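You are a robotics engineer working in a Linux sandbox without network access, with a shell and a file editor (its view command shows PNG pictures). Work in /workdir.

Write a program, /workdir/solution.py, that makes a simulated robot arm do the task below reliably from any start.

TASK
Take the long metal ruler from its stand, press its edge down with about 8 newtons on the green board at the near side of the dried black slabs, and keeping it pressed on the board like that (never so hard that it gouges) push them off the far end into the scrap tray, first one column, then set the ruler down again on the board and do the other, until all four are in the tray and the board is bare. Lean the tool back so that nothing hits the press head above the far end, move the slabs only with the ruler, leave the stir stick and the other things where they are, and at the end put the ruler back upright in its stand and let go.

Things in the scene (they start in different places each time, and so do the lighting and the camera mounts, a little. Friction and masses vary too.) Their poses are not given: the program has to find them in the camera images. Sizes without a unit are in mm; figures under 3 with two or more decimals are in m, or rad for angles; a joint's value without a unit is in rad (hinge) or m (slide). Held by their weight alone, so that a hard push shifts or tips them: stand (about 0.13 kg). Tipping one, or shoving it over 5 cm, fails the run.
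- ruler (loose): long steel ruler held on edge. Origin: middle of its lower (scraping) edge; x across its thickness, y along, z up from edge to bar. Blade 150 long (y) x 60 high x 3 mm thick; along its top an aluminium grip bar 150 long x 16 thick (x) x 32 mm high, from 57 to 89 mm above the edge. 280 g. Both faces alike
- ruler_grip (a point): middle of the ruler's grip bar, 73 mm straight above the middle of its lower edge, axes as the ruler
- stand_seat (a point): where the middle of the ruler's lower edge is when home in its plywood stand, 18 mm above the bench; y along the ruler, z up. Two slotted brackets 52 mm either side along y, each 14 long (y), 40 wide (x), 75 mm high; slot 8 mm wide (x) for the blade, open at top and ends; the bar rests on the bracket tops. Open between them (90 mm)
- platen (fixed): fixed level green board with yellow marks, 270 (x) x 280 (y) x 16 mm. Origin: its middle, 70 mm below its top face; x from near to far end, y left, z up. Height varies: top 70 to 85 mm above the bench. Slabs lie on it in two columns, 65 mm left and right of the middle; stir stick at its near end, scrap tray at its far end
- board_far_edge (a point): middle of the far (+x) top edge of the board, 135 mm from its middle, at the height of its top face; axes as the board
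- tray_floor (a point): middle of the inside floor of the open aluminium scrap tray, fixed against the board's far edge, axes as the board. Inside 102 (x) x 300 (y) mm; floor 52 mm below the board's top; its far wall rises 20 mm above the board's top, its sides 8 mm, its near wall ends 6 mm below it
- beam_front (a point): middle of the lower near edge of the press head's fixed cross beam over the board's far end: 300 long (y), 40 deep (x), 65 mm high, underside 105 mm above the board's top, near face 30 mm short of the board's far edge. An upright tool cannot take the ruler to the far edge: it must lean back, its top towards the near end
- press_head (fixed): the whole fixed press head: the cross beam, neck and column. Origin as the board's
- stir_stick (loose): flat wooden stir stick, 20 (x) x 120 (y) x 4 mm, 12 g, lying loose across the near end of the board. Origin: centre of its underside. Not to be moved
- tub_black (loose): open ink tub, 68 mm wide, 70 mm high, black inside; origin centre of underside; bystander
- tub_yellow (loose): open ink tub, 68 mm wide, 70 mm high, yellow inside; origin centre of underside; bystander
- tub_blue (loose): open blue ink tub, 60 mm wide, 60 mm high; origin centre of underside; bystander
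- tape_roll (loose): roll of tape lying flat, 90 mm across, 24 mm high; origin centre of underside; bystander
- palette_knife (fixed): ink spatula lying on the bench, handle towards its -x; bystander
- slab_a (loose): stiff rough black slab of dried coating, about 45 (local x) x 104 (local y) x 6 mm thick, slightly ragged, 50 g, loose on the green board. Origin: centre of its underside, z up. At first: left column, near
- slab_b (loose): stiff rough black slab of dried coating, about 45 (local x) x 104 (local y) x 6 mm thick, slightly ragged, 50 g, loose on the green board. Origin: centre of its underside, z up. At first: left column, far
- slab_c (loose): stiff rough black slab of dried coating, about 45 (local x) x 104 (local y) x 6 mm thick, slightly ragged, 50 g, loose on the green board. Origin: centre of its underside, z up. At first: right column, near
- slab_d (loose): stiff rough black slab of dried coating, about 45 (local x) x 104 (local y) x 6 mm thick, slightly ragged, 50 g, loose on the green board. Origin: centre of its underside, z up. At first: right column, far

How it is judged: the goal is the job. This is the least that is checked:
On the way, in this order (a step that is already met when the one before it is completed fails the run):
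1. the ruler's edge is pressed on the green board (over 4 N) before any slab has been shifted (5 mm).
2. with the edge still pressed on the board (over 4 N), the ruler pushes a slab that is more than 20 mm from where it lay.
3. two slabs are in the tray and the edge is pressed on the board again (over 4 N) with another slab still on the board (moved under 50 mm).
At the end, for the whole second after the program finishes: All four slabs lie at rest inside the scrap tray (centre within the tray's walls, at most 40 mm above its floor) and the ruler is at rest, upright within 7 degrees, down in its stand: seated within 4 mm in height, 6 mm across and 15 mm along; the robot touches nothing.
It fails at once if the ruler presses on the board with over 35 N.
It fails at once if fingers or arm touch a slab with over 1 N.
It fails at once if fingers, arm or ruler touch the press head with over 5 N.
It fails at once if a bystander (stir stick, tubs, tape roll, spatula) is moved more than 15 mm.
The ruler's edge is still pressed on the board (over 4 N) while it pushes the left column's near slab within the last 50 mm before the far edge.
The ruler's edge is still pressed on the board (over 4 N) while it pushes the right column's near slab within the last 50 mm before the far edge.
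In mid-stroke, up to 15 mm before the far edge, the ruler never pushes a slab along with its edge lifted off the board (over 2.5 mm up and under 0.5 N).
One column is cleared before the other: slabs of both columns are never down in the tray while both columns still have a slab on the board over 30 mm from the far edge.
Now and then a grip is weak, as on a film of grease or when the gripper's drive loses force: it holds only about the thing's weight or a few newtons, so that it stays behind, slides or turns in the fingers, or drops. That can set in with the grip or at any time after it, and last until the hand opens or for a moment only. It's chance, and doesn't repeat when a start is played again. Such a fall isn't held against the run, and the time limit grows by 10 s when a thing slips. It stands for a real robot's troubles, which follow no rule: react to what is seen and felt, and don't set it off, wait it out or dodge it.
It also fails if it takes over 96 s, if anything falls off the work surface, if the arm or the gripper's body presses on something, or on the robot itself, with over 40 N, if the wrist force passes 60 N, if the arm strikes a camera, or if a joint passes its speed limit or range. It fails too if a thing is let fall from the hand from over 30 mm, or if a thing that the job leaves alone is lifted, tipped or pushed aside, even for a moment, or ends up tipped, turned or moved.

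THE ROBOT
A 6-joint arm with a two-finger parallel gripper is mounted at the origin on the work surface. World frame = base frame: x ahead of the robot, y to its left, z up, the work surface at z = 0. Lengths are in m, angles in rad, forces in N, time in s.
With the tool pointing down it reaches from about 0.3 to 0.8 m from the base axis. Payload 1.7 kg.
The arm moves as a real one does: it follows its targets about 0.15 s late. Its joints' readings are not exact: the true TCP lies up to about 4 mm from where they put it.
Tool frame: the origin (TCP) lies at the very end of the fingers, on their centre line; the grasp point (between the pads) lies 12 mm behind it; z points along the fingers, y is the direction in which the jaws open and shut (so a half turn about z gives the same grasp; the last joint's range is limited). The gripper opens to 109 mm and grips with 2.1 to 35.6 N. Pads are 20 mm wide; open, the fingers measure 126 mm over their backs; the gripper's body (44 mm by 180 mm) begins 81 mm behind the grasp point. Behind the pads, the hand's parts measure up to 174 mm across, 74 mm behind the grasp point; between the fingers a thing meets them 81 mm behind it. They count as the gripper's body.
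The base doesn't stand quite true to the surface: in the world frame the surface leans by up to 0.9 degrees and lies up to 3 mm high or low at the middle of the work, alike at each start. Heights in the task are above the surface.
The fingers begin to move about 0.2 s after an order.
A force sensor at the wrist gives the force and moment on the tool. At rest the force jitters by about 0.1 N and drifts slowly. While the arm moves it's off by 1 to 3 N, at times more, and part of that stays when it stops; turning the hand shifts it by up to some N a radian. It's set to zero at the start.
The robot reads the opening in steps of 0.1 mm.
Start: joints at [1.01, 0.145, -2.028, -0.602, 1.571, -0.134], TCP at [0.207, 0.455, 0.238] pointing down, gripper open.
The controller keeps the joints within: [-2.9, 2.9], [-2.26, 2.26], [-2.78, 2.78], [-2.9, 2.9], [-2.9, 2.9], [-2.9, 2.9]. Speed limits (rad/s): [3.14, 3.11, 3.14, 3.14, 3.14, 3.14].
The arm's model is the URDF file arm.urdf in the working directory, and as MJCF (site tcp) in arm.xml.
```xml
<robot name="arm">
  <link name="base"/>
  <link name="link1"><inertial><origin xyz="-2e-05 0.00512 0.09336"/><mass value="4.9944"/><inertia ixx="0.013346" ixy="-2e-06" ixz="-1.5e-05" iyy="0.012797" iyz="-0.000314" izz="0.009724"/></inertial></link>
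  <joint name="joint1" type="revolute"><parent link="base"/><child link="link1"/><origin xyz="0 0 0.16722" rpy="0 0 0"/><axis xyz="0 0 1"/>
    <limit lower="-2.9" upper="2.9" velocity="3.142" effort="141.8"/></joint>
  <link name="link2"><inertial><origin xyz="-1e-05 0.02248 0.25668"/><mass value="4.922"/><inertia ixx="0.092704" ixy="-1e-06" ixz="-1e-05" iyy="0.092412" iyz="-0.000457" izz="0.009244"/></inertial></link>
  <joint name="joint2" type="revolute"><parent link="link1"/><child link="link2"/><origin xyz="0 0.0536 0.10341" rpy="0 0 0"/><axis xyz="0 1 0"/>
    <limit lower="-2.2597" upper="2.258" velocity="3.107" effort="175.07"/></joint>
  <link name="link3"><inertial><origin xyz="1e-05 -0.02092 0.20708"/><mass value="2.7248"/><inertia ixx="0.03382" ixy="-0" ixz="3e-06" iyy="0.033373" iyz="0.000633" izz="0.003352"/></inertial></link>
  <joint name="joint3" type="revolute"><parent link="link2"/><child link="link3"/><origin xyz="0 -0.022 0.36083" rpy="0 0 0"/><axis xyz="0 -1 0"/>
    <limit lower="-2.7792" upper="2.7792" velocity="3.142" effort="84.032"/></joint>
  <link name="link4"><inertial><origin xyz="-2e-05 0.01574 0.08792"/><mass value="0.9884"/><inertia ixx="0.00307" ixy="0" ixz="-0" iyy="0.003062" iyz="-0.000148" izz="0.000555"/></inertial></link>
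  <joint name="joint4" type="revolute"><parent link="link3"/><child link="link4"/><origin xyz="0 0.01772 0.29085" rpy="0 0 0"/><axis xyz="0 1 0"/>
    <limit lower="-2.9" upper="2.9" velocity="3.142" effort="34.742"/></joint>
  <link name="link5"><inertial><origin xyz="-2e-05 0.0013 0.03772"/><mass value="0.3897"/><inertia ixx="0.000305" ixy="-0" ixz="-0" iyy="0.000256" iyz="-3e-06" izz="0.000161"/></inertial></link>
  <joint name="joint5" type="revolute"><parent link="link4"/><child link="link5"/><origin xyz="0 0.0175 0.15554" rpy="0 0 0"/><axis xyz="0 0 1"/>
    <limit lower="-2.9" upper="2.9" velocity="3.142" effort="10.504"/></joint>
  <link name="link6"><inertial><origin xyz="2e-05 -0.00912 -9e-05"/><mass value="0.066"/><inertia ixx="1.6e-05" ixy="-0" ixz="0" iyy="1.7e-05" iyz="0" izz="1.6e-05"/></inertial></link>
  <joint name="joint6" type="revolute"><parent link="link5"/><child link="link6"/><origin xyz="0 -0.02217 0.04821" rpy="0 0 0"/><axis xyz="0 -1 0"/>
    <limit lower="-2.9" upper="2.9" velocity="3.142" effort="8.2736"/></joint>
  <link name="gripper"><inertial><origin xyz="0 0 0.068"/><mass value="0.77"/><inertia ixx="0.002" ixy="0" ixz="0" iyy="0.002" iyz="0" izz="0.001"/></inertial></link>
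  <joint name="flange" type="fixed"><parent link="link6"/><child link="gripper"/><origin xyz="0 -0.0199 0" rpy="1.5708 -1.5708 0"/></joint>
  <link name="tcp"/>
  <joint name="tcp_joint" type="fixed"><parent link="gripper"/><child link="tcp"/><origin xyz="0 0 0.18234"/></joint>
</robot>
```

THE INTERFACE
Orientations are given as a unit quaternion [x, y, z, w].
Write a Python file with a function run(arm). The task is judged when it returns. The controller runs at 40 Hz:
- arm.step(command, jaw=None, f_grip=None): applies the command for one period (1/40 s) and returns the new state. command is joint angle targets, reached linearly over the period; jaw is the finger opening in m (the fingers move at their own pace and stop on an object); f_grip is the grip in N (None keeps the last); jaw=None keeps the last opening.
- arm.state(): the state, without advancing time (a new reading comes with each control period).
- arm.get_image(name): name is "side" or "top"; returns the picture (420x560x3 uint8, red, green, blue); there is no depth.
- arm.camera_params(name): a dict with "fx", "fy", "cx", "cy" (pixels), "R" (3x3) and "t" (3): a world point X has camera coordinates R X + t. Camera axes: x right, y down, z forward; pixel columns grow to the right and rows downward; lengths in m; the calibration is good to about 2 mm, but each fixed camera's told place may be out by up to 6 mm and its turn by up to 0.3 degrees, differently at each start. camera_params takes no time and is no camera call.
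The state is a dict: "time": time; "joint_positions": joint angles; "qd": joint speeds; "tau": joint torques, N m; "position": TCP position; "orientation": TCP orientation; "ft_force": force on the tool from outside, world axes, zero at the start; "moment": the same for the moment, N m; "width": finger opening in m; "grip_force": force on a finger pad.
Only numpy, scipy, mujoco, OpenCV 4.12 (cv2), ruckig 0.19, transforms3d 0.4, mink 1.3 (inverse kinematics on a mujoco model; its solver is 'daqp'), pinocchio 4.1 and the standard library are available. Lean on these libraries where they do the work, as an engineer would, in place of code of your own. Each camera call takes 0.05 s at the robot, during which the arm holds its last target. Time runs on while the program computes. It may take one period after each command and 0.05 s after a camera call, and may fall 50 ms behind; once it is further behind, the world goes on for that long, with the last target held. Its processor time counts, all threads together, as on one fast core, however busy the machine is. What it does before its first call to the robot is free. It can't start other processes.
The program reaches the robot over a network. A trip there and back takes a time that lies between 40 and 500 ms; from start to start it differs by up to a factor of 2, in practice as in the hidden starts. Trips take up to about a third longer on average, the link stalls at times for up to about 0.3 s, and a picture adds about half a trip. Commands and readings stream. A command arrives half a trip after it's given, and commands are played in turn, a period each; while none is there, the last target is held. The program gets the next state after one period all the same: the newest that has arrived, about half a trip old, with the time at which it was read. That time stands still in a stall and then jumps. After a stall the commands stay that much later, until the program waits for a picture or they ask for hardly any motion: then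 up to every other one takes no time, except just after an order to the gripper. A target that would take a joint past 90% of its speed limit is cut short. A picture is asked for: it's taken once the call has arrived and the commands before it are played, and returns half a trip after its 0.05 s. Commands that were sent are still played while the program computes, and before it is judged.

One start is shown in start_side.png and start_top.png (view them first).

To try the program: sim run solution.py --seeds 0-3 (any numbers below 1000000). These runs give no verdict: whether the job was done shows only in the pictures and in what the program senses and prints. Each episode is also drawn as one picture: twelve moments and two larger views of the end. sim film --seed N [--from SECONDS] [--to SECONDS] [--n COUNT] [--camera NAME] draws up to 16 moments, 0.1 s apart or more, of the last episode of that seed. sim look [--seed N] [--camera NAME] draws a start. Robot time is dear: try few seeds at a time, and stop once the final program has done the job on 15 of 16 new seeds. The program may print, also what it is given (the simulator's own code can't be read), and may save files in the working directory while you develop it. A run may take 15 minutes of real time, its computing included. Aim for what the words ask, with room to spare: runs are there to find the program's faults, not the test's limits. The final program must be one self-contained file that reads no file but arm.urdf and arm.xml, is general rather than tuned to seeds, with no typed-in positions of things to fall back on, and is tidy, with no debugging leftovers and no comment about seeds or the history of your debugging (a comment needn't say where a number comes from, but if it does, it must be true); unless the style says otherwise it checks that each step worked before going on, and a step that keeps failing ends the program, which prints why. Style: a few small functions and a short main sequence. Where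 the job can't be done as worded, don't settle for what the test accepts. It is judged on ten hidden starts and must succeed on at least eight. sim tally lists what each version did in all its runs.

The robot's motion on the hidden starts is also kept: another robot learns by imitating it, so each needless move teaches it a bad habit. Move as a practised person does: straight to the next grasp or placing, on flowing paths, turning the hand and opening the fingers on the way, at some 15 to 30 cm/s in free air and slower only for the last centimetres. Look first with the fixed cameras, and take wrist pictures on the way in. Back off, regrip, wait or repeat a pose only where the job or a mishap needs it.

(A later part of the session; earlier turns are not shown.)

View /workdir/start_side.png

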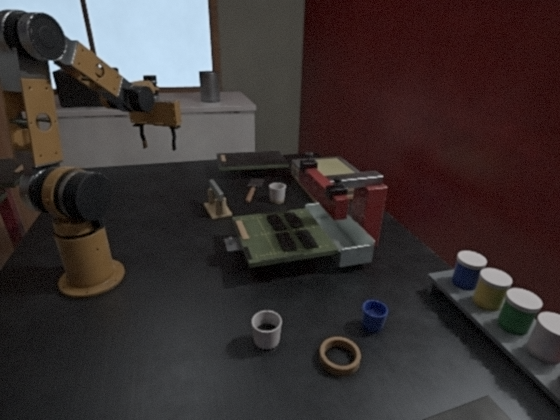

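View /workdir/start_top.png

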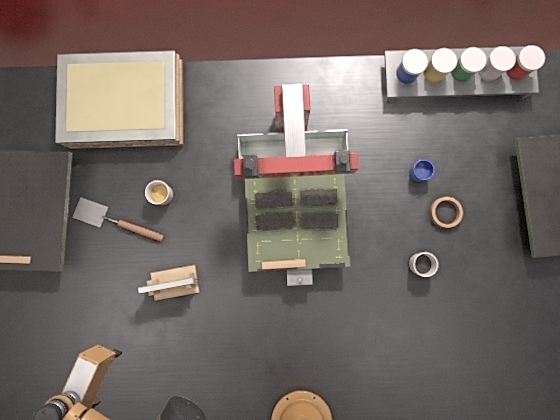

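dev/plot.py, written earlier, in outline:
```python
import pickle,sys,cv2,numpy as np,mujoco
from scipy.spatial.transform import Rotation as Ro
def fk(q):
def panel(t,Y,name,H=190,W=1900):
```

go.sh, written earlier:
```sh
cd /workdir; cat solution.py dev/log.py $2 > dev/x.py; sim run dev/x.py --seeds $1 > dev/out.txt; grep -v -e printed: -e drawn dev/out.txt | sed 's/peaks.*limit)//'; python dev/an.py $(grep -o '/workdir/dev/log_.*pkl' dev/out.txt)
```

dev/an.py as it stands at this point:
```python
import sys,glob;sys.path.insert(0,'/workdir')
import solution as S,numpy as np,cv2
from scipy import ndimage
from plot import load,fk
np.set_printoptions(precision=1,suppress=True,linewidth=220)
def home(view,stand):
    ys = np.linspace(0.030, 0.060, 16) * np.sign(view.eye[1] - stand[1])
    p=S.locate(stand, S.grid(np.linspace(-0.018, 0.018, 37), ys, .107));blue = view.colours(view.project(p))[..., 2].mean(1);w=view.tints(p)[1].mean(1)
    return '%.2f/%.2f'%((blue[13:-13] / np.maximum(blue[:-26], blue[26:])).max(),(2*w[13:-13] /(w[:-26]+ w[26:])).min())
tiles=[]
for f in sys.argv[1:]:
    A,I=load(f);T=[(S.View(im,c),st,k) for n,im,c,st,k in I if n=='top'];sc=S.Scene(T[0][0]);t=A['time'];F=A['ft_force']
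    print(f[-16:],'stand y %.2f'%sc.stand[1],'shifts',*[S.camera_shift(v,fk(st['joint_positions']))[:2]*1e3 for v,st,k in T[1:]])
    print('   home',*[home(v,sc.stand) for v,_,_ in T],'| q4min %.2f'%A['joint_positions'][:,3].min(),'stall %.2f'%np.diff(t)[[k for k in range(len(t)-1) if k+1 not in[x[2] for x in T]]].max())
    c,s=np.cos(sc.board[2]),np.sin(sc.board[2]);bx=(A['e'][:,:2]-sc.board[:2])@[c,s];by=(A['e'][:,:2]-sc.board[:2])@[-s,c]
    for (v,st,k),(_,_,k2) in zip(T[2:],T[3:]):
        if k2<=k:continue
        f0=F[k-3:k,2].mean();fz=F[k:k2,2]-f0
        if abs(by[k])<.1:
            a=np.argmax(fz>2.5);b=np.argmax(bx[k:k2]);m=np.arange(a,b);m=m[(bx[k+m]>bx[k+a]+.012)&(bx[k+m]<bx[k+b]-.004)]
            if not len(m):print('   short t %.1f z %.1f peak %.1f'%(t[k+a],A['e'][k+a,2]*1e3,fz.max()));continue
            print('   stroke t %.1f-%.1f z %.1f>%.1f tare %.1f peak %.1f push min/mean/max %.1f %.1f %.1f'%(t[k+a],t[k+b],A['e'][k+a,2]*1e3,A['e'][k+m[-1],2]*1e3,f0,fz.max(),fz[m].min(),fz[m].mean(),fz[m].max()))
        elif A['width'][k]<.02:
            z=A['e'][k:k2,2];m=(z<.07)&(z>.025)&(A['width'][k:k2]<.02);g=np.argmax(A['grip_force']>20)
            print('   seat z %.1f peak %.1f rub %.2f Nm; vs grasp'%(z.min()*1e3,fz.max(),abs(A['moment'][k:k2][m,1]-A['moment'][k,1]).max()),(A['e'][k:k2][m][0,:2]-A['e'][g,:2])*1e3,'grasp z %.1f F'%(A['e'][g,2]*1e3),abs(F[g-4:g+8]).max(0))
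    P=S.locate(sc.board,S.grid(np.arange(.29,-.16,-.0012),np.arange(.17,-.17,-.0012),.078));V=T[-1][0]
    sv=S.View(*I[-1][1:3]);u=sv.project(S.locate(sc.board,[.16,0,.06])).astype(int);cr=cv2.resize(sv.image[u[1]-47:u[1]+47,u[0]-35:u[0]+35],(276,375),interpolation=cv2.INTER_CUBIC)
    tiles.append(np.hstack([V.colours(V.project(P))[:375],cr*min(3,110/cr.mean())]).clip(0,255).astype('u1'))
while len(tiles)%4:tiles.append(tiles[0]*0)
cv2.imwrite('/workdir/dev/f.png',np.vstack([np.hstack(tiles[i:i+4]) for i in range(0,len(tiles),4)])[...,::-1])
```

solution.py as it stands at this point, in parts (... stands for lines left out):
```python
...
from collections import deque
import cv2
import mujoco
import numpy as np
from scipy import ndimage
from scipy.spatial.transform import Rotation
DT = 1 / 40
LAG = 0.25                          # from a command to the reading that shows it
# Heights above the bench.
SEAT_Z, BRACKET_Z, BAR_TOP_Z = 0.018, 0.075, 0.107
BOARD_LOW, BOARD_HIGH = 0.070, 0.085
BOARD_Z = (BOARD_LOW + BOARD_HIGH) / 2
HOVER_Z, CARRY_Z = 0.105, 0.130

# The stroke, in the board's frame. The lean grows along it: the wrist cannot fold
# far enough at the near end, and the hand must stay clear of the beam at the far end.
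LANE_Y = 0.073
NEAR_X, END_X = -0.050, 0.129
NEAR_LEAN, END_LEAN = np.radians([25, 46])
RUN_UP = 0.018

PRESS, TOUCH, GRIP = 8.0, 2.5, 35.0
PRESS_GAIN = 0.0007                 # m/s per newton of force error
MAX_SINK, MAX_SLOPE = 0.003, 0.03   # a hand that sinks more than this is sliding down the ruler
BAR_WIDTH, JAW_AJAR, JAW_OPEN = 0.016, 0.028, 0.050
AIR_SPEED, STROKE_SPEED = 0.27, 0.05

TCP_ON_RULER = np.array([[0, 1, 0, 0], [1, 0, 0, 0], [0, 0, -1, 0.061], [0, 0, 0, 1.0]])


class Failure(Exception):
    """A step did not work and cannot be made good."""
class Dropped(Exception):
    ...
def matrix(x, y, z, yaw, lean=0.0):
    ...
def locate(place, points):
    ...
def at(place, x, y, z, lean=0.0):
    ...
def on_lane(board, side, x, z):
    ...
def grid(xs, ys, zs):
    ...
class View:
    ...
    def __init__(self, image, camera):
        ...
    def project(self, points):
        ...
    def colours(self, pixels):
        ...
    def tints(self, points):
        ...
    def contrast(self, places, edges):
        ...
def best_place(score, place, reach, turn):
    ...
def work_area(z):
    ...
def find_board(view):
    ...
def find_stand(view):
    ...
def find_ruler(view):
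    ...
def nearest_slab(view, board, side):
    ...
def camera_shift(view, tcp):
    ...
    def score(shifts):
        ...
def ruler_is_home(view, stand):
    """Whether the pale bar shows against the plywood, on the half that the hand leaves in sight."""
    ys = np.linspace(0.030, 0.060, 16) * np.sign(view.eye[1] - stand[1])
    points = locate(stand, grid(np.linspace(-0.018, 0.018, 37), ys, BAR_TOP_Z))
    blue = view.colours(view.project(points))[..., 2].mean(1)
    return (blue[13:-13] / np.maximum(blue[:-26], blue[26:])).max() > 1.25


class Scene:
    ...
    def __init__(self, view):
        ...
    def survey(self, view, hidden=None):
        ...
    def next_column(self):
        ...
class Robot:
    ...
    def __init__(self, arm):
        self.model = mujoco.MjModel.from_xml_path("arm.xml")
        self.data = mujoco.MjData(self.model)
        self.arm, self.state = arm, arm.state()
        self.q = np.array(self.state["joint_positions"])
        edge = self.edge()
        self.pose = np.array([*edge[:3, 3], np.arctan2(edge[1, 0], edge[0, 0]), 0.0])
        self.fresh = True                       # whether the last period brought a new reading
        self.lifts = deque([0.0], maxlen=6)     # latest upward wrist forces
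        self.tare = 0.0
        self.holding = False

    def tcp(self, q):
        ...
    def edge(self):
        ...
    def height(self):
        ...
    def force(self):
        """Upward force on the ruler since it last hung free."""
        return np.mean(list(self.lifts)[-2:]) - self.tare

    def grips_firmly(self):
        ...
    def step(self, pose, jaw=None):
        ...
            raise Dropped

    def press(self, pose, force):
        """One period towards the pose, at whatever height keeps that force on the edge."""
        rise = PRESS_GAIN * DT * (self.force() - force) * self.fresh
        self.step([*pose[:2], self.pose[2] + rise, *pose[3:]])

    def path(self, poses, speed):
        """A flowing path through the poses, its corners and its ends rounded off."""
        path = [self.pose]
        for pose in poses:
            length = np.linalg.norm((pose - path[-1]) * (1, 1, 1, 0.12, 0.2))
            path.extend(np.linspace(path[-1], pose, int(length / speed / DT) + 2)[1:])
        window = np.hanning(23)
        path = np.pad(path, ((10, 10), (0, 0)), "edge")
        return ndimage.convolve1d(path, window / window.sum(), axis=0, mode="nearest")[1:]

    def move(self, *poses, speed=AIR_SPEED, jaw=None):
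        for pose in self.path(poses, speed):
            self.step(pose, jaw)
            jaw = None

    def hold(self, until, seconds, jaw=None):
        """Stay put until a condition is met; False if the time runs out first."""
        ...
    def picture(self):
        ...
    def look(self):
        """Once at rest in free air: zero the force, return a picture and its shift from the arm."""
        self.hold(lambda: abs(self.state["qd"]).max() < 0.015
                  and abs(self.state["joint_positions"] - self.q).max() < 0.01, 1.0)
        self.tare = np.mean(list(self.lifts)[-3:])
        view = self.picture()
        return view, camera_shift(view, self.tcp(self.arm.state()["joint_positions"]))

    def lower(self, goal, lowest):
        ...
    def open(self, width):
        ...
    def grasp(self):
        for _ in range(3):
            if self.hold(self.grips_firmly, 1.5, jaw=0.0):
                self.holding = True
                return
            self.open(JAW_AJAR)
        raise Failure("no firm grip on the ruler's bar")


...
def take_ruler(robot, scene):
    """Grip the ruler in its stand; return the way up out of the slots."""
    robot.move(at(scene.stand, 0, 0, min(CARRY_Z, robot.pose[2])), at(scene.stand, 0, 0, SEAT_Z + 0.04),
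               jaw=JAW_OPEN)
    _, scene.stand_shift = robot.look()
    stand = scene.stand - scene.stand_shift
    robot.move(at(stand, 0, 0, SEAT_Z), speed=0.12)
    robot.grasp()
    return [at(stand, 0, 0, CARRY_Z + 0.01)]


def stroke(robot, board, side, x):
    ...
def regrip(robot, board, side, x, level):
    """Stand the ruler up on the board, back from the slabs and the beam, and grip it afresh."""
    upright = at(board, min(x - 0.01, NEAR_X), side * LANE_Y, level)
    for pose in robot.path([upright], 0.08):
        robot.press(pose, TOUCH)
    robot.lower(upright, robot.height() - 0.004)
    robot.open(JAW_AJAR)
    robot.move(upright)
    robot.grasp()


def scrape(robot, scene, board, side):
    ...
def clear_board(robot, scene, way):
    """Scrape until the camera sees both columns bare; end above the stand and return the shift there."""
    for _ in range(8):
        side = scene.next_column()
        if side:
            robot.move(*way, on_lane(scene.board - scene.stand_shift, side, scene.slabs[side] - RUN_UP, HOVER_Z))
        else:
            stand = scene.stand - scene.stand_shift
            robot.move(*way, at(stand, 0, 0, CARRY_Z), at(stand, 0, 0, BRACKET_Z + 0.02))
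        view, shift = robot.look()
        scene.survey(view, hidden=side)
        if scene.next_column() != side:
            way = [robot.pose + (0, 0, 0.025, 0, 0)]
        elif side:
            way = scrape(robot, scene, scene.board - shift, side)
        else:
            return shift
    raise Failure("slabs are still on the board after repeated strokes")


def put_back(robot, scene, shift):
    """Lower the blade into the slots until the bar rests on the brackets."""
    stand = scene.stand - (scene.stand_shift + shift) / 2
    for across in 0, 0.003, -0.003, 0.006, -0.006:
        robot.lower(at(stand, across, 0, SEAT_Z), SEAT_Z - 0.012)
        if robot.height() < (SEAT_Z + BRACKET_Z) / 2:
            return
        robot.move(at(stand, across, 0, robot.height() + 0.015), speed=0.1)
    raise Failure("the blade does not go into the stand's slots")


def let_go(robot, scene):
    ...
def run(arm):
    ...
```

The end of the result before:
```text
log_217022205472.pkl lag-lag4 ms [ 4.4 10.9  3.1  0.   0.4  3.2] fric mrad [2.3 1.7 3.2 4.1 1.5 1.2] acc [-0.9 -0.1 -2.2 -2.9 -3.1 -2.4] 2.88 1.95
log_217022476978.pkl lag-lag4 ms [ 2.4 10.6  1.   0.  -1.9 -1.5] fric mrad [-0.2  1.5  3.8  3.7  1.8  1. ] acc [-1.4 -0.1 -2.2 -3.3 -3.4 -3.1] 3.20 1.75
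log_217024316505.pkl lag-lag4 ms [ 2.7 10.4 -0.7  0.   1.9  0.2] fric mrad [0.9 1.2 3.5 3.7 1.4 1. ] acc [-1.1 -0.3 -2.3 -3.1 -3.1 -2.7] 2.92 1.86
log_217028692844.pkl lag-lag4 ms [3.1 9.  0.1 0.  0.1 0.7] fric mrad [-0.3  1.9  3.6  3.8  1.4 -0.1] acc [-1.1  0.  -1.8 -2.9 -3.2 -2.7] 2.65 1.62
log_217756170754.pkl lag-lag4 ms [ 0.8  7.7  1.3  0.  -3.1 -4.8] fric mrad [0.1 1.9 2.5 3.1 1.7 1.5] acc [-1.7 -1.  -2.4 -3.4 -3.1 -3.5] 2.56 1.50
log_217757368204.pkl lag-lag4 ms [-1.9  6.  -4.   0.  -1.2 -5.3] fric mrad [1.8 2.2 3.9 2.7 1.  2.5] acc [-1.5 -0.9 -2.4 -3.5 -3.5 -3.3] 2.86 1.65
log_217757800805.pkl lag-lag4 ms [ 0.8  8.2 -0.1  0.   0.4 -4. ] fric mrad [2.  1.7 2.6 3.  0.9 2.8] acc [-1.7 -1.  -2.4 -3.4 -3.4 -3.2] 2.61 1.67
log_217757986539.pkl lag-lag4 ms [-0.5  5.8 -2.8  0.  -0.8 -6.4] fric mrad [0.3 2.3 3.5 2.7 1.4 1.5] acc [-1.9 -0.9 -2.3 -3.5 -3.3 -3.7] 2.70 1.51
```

```bash
cd /workdir; python - <<'E'
s=open('solution.py').read()
def R(a,b):
    global s
    assert a in s,a
    s=s.replace(a,b)
R('''# far enough at the near end, and the hand must stay clear of the beam at the far end.
''','''# far enough at the near end, and the hand must stay clear of the beam at the far end.
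# It grows fast enough that joint 4 never reverses, which would upset the pressing force.
''')
R("[25, 46]","[14, 46]")
R("PRESS_GAIN = 0.0007                 # m/s per newton of force error","PRESS_P, PRESS_I = 0.00008, 0.0006  # m and m/s per newton of force error")
R('''        rise = PRESS_GAIN * DT * (self.force() - force) * self.fresh
        self.step([*pose[:2], self.pose[2] + rise, *pose[3:]])''','''        rise = PRESS_I * DT * (self.force() - force) + PRESS_P * (self.lifts[-1] - self.lifts[-3]) / 2
        self.step([*pose[:2], self.pose[2] + rise * self.fresh, *pose[3:]])''')
R("deque([0.0], maxlen=6)     #","deque([0.0] * 3, 3)        #")
R("np.mean(list(self.lifts)[-2:])","(self.lifts[-1] + self.lifts[-2]) / 2")
R("np.mean(list(self.lifts)[-3:])","np.mean(self.lifts)")
R("AIR_SPEED, STROKE_SPEED = 0.27, 0.05","AIR_SPEED, NEAR_SPEED, STROKE_SPEED = 0.27, 0.08, 0.05")
R("GRIP / 2","GRIP / 3")
R('''    def path(self, poses, speed):
        """A flowing path through the poses, its corners and its ends rounded off."""''','''    def path(self, poses, gently=False):
        """A flowing path through the poses, corners and ends rounded off; if gently, the first leg is slow."""''')
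R('''        for pose in poses:
            length''','''        for leg, pose in enumerate(poses):
            speed = NEAR_SPEED if gently and leg == 0 else AIR_SPEED
            length''')
R('''*poses, speed=AIR_SPEED, jaw=None):
        for pose in self.path(poses, speed):''','''*poses, gently=False, jaw=None):
        for pose in self.path(poses, gently):''')
R("speed=0.12)","gently=True)");R("speed=0.1)","gently=True)");R("[upright], 0.08)","[upright], gently=True)")
R("return [at(stand, 0, 0, CARRY_Z + 0.01)]","return [at(stand, 0, 0, BRACKET_Z + 0.015), at(stand, 0, 0, CARRY_Z + 0.01)]")
R('''            robot.move(*way, on_lane(scene.board - scene.stand_shift, side, scene.slabs[side] - RUN_UP, HOVER_Z))
''','''            way += [on_lane(scene.board - scene.stand_shift, side, scene.slabs[side] - RUN_UP, HOVER_Z)]
''')
R('''            stand = scene.stand - scene.stand_shift
            robot.move(*way, at(stand, 0, 0, CARRY_Z), at(stand, 0, 0, BRACKET_Z + 0.02))
''','''            way += [at(scene.stand - scene.stand_shift, 0, 0, z) for z in (CARRY_Z, BRACKET_Z + 0.02)]
        robot.move(*way, gently=True)
''')
R('''            if self.hold(self.grips_firmly''','''            for jaw in np.linspace(0.024, BAR_WIDTH, 12):
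                self.step(self.pose, jaw)
            if self.hold(self.grips_firmly''')
R('''    blue = view.colours(view.project(points))[..., 2].mean(1)
    return (blue[13:-13] / np.maximum(blue[:-26], blue[26:])).max() > 1.25''','''    warm = view.tints(points)[1].mean(1)
    bar, before, behind = warm[13:-13], warm[:-26], warm[26:]
    return np.any((bar < 0.75 * (before + behind) / 2) & (np.minimum(before, behind) > 0.04))''')
R("the pale bar","the grey bar")
open('solution.py','w').write(s)
s=open('dev/an.py').read()
R("abs(F[g-4:g+8]).max(0))","abs(F[g-4:g+8]).max(0),'onset',onset(A,g),'lift rub %.2f'%abs(A['moment'][g+20:g+45,1]).max())")
R("tiles=[]","def onset(A,g):\n    k=g-12+np.argmax(abs(A['moment'][g-12:g+1,1])>.06);return '%.1f'%((A['width'][k]*1e3-15.9)/2*np.sign(A['moment'][k,1])) if k>g-12 else 0\ntiles=[]")
open('dev/an.py','w').write(s)
E
sh dev/go.sh 10-15
```

```text
seed 10: ran (36.98 s, 0.12 s of it while the program computed)
  : {'wrist_N': 15.56, 'joint_speed': 0.29}
    Done: the board is bare and the ruler is back in its stand.
    /workdir/dev/log_218555579945.pkl
seed 11: ran (39.13 s, 0.17 s of it while the program computed)
  : {'wrist_N': 15.35, 'joint_speed': 0.29}
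    The ruler has slid out of the fingers.
    Done: the board is bare and the ruler is back in its stand.
    /workdir/dev/log_218562199792.pkl
seed 12: ran (34.97 s, 0.12 s of it while the program computed)
  : {'wrist_N': 15.69, 'joint_speed': 0.33}
    Done: the board is bare and the ruler is back in its stand.
    /workdir/dev/log_218555313118.pkl
seed 13: ran (33.67 s, 0.12 s of it while the program computed)
  : {'wrist_N': 12.88, 'joint_speed': 0.29}
    Done: the board is bare and the ruler is back in its stand.
    /workdir/dev/log_218554925155.pkl
seed 14: ran (35.43 s, 0.09 s of it while the program computed)
  : {'wrist_N': 12.0, 'joint_speed': 0.29}
    Done: the board is bare and the ruler is back in its stand.
    /workdir/dev/log_218573542976.pkl
seed 15: ran (35.08 s, 0.09 s of it while the program computed)
  : {'wrist_N': 14.57, 'joint_speed': 0.28}
    Done: the board is bare and the ruler is back in its stand.
    /workdir/dev/log_218574277949.pkl
6 run
218555579945.pkl stand y -0.35 shifts [-0.9  0.6] [0.  0.6] [-1.2  0.6] [-0.6  1.2] [-1.2  1.8] [-1.2  1.2]
   home 1.65/0.16 1.50/0.20 1.02/0.98 1.00/0.99 1.26/0.34 1.45/0.20 1.46/0.21 | q4min -2.21 stall 0.14
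   stroke t 11.3-17.9 z 82.0>79.5 tare -3.6 peak 19.7 push min/mean/max 2.1 6.9 15.3
   stroke t 21.3-27.6 z 81.5>79.2 tare -2.8 peak 17.7 push min/mean/max 2.5 7.1 17.3
   seat z 17.0 peak 16.3 rub 0.26 Nm; vs grasp [0. 0.] grasp z 18.3 F [3.5 0.9 3.4] onset 1.3 lift rub 0.03
218562199792.pkl stand y 0.36 shifts [-7.5  1.8] [-7.5  0.9] [-7.5  1.2] [-7.2 -0.3] [-6.   0.6] [-7.5  1.2] [-8.1  0.3] [-8.4  1.2]
   home 1.35/0.27 0.97/0.53 1.25/0.36 0.99/0.55 1.01/0.99 1.03/0.98 1.09/0.75 1.08/0.39 1.14/0.38 | q4min -2.35 stall 0.03
   stroke t 14.3-20.5 z 78.2>76.0 tare -2.3 peak 19.1 push min/mean/max 1.4 6.8 17.6
   stroke t 23.9-29.9 z 78.2>76.0 tare -2.5 peak 16.1 push min/mean/max 2.6 7.1 11.6
   seat z 16.8 peak 14.0 rub 0.01 Nm; vs grasp [-0.1  0.5] grasp z 18.3 F [2.2 1.2 4. ] onset 0.0 lift rub 0.64
218555313118.pkl stand y 0.34 shifts [0.6 5.1] [-3.   3.6] [-1.2  3.9] [0.6 4.5] [-0.9  3.6] [0.3 4.5]
   home 1.90/0.18 1.59/0.30 1.14/0.89 1.03/0.95 1.50/0.34 1.62/0.27 1.62/0.27 | q4min -2.33 stall 0.17
   stroke t 9.9-16.5 z 72.4>69.9 tare -2.4 peak 18.7 push min/mean/max 1.5 7.0 15.1
   stroke t 20.0-26.1 z 72.3>69.9 tare -2.7 peak 17.6 push min/mean/max 2.4 7.2 13.5
   seat z 16.9 peak 13.3 rub 0.04 Nm; vs grasp [-0.   0.3] grasp z 18.2 F [4.6 0.6 2.8] onset 0.4 lift rub 0.04
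218554925155.pkl stand y 0.35 shifts [2.4 5.7] [2.1 4.8] [2.4 5.7] [2.1 5.1] [1.8 4.8] [1.8 5.1]
   home 1.69/0.00 1.46/0.19 0.98/1.01 0.99/1.01 0.96/0.46 1.67/0.07 1.70/0.06 | q4min -2.23 stall 0.27
   stroke t 8.8-15.3 z 81.7>79.1 tare -3.0 peak 18.1 push min/mean/max 1.8 7.2 18.1
   stroke t 18.5-24.9 z 81.4>79.1 tare -3.0 peak 16.9 push min/mean/max 3.0 7.0 13.3
   seat z 17.0 peak 12.3 rub 0.06 Nm; vs grasp [0.1 0.2] grasp z 18.3 F [1.8 1.1 1.6] onset 1.7 lift rub 0.03
218573542976.pkl stand y -0.35 shifts [-0.6  4.2] [-2.4  5.7] [-3.6  6.3] [-0.3  4.8] [-0.6  5.4] [-0.6  4.5]
   home 1.21/0.13 0.99/0.23 1.01/0.97 1.01/0.97 1.00/0.43 1.00/0.22 1.01/0.22 | q4min -2.24 stall 0.03
   stroke t 11.2-17.4 z 80.4>77.8 tare -3.1 peak 15.7 push min/mean/max 3.3 7.1 13.6
   stroke t 20.6-26.6 z 80.4>78.0 tare -3.0 peak 15.6 push min/mean/max 3.3 7.1 11.3
   seat z 17.2 peak 11.3 rub 0.02 Nm; vs grasp [-0.3 -0.2] grasp z 18.4 F [2.  1.3 2.4] onset 1.1 lift rub 0.03
218574277949.pkl stand y 0.34 shifts [-3.9  5.7] [-1.8  3.6] [-0.6  3.3] [0.6 3.9] [-4.2  4.5] [0.  3.9]
   home 1.52/0.26 1.43/0.36 1.04/0.98 0.92/1.00 1.25/0.43 1.40/0.35 1.40/0.35 | q4min -2.29 stall 0.03
   stroke t 9.8-16.1 z 74.1>71.8 tare -2.0 peak 18.0 push min/mean/max 2.0 7.0 16.3
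   stroke t 19.7-26.0 z 74.2>72.0 tare -2.5 peak 14.9 push min/mean/max 2.7 7.1 13.1
   seat z 16.8 peak 15.1 rub 0.01 Nm; vs grasp [-2.2  0.8] grasp z 18.3 F [3.5 1.2 3.1] onset 2.0 lift rub 0.03
```

```bash
cd /workdir/dev; python plot.py log_218562199792.pkl 2 31; cat > h3.py <<'E'
import sys;sys.path.insert(0,'..')
import solution as S,numpy as np,cv2
from plot import load,fk
o=[]
for f in sys.argv[1:]:
    A,I=load(f);r=[]
    for n,im,c,st,_ in I[1:7]:
        V=S.View(im,c);T=fk(st['joint_positions']);sh=S.camera_shift(V,T)
        P=S.grid(np.arange(.07,-.07,-.0004),np.arange(.12,-.02,-.0004),-.182)@T[:3,:3].T+T[:3,3]+sh
        z=V.colours(V.project(P)).transpose(1,0,2)[...,::-1].astype('u1').copy()
        for p in((120,75),(230,75),(120,200),(230,200)):cv2.circle(z,p,2,(0,255,0),-1)
        cv2.putText(z,str((sh[:2]*1e3).round(1)),(5,20),0,.6,(0,255,255));r.append(z)
    o.append(np.hstack(r))
cv2.imwrite('f2.png',np.vstack(o))
E
python h3.py log_218574277949.pkl log_218555313118.pkl log_218554925155.pkl
```

View /workdir/dev/p.png

View /workdir/dev/f2.png

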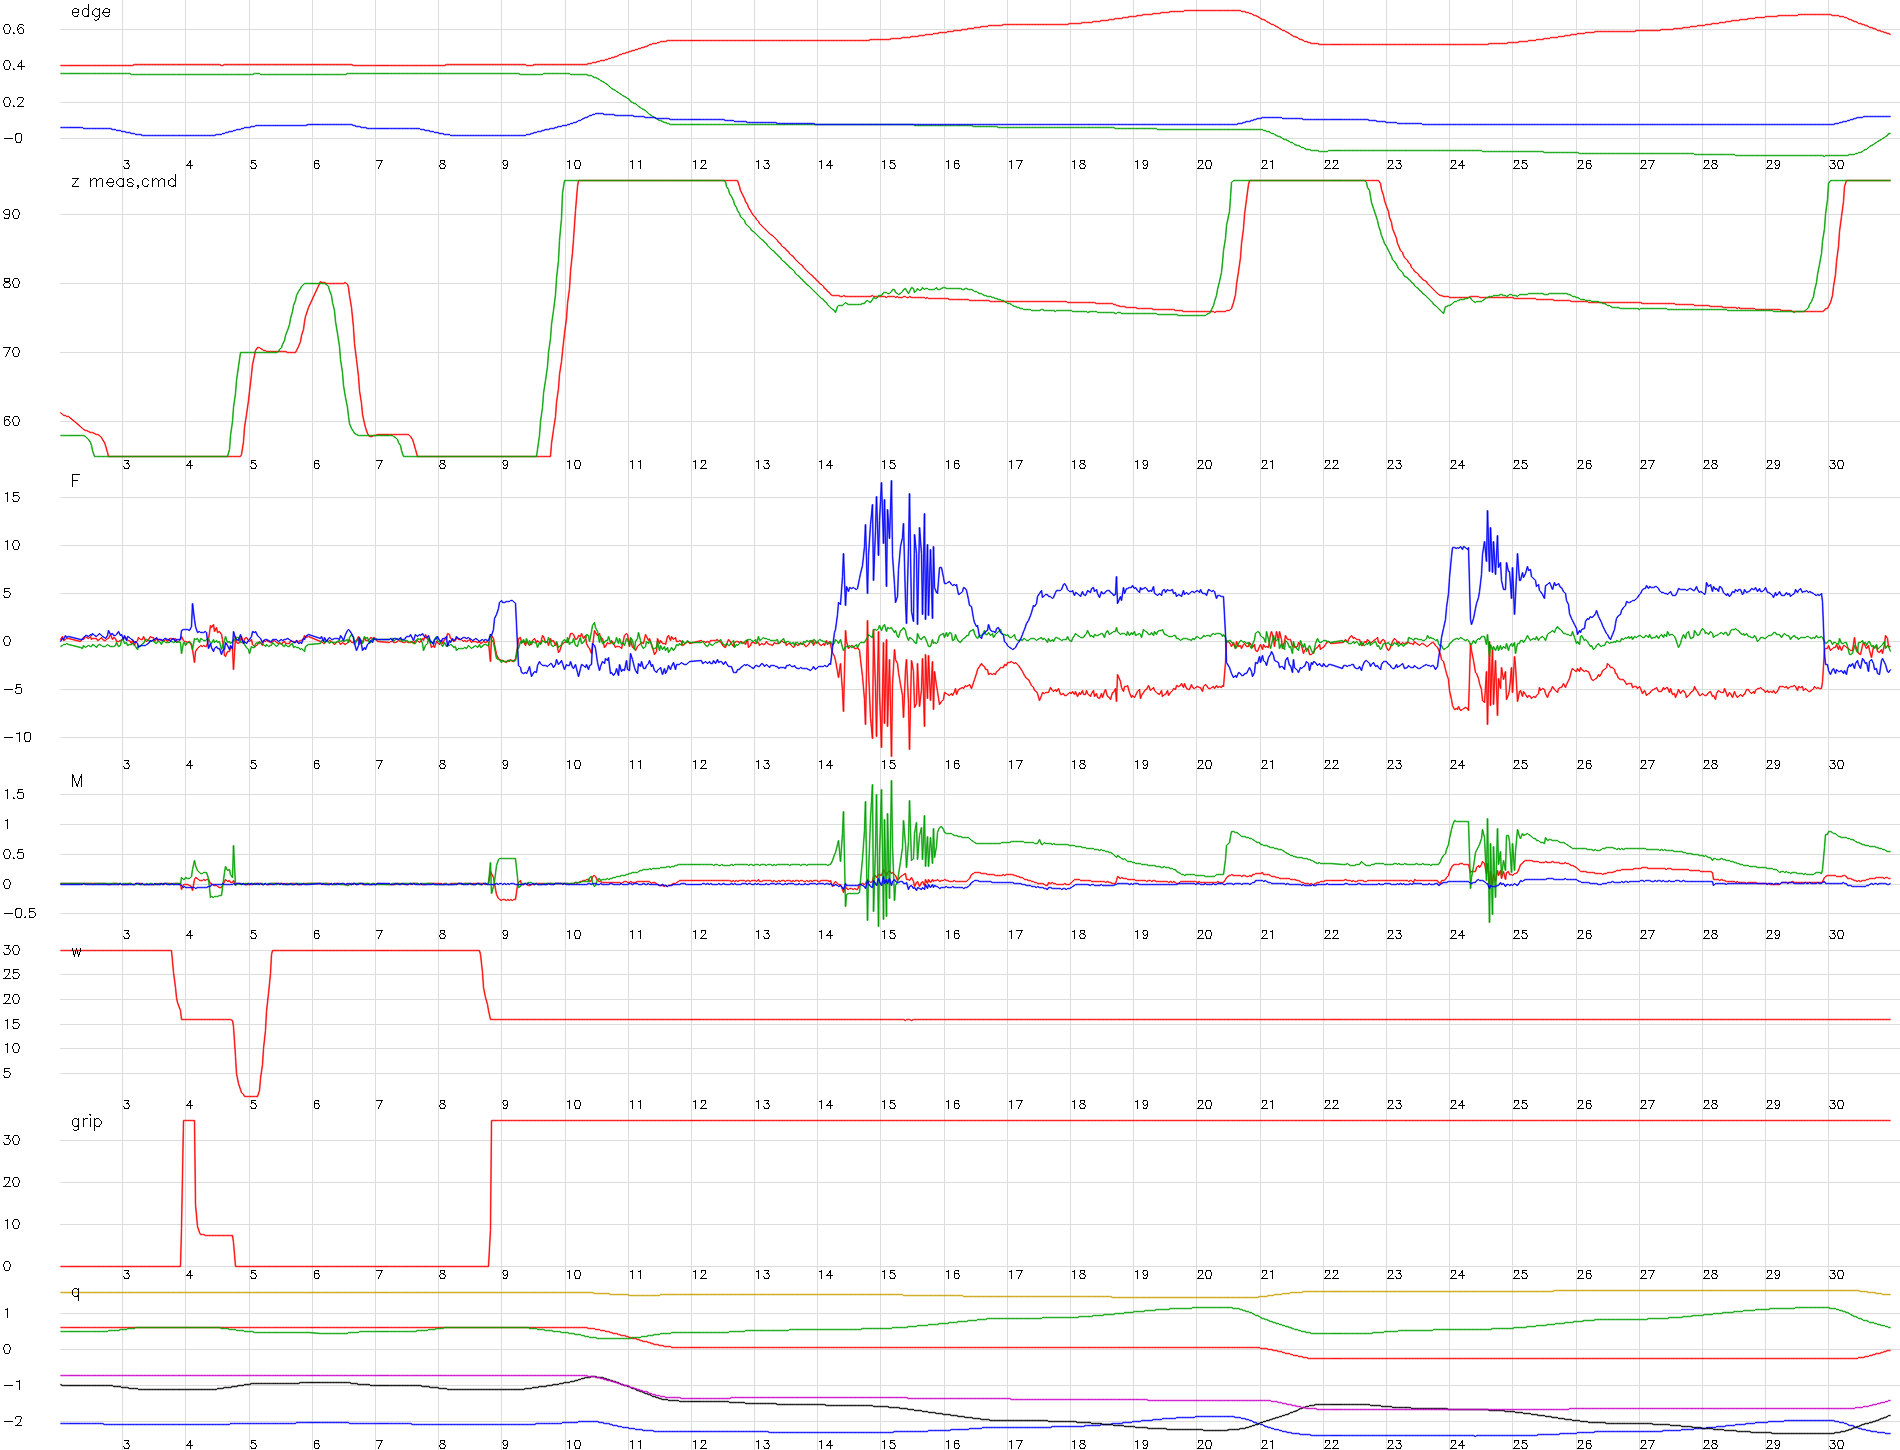

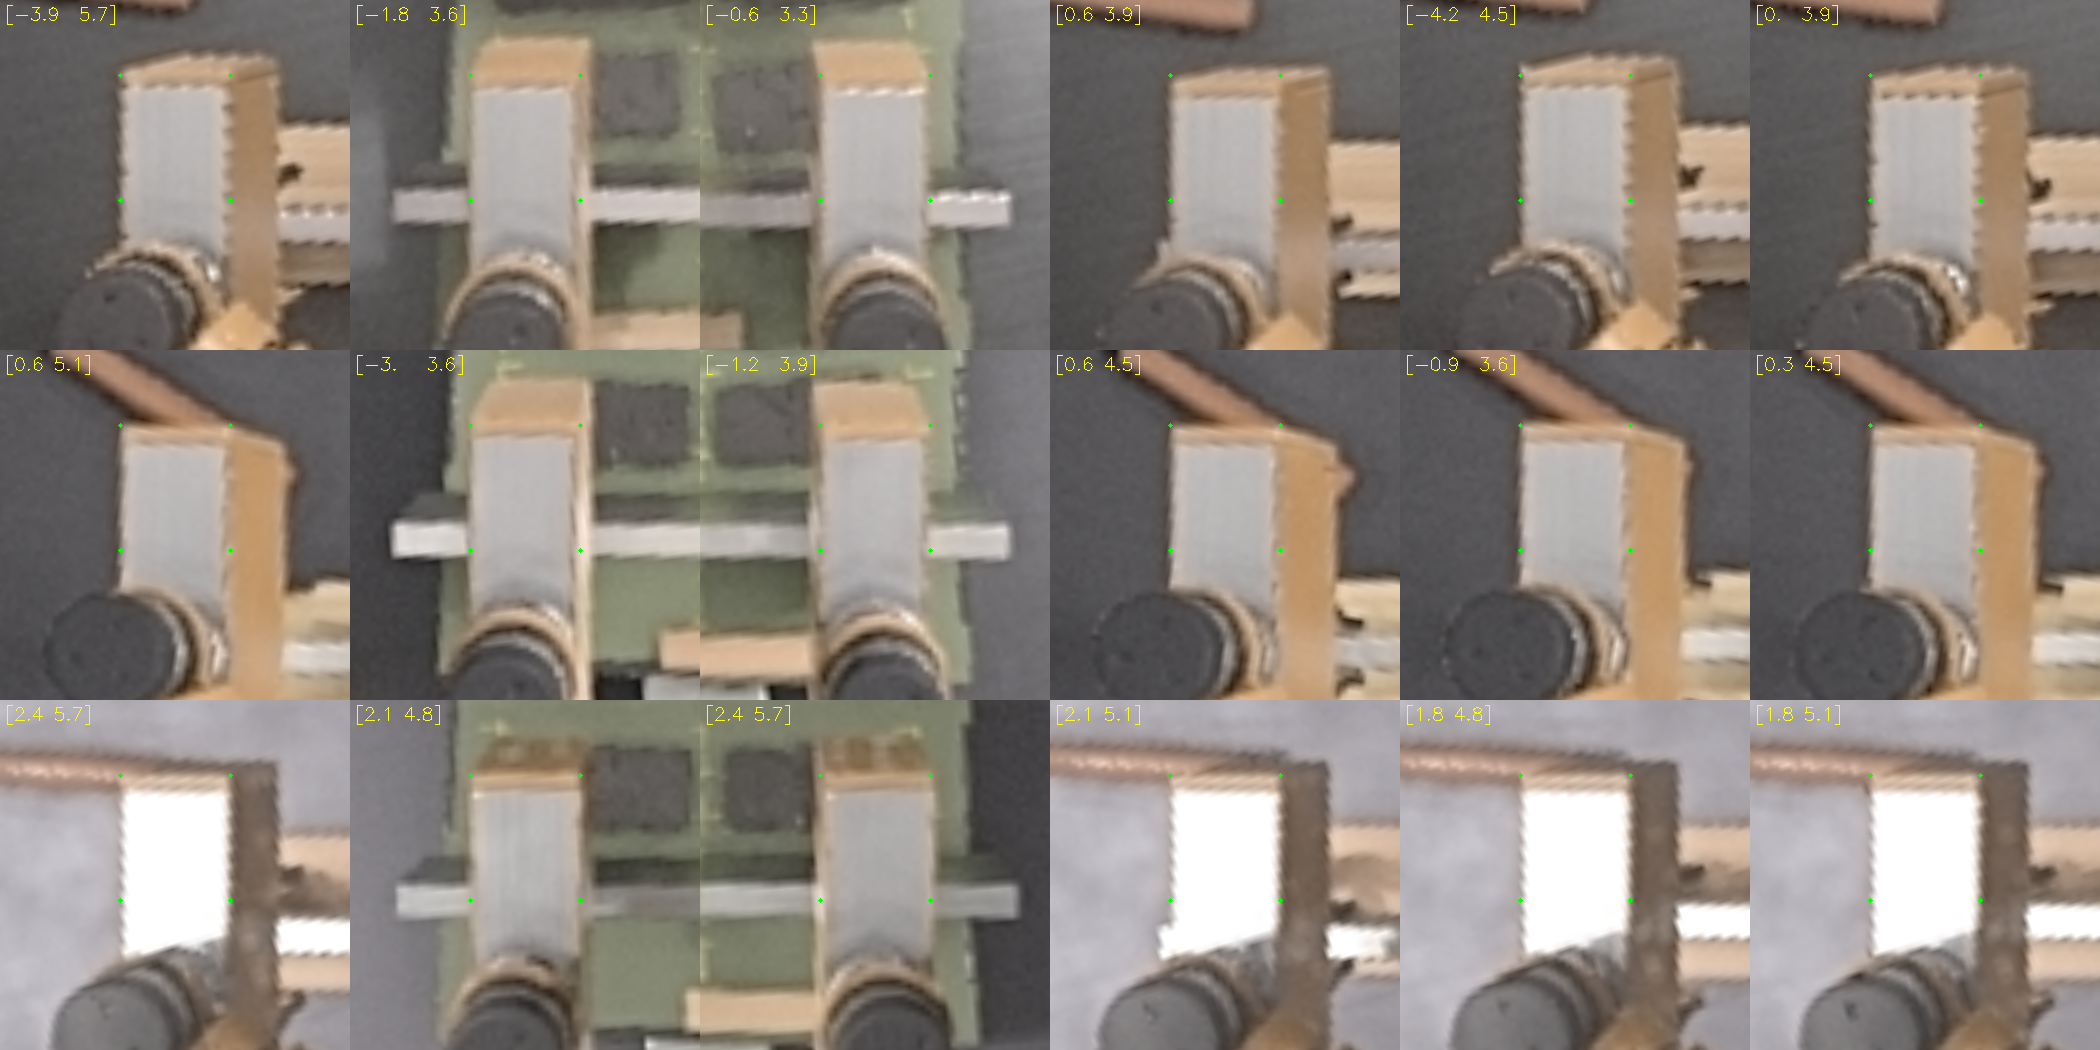

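```bash
cd /workdir/dev; python - <<'E'
from plot import *
o=[]
for f,a,b in(('log_217757986539.pkl',9,14.3),('log_217756170754.pkl',8.2,13.7),('log_217757368204.pkl',8.7,13.9),('log_216741032369.pkl',17,22.5)):
    A,I=load(f);t=A['time'];k=(t>a)&(t<b);q=A['joint_positions']
    P=[('F',A['ft_force']),('z',np.c_[A['e'][:,2],A['ec'][:,2]]*1e3),('q4 meas cmd',np.c_[q[:,3],np.roll(A['cmd'][:,3],9)]*1e3+2200),('qd',A['qd'][:,:4]),('tau2',A['tau'][:,1]),('tau3',A['tau'][:,2]),('tau4',A['tau'][:,3]),('x',A['e'][:,0])]
    o.append(np.vstack([panel(t[k],y[k],n,190,500) for n,y in P]))
cv2.imwrite('p.png',np.hstack(o))
E
```

View /workdir/dev/p.png

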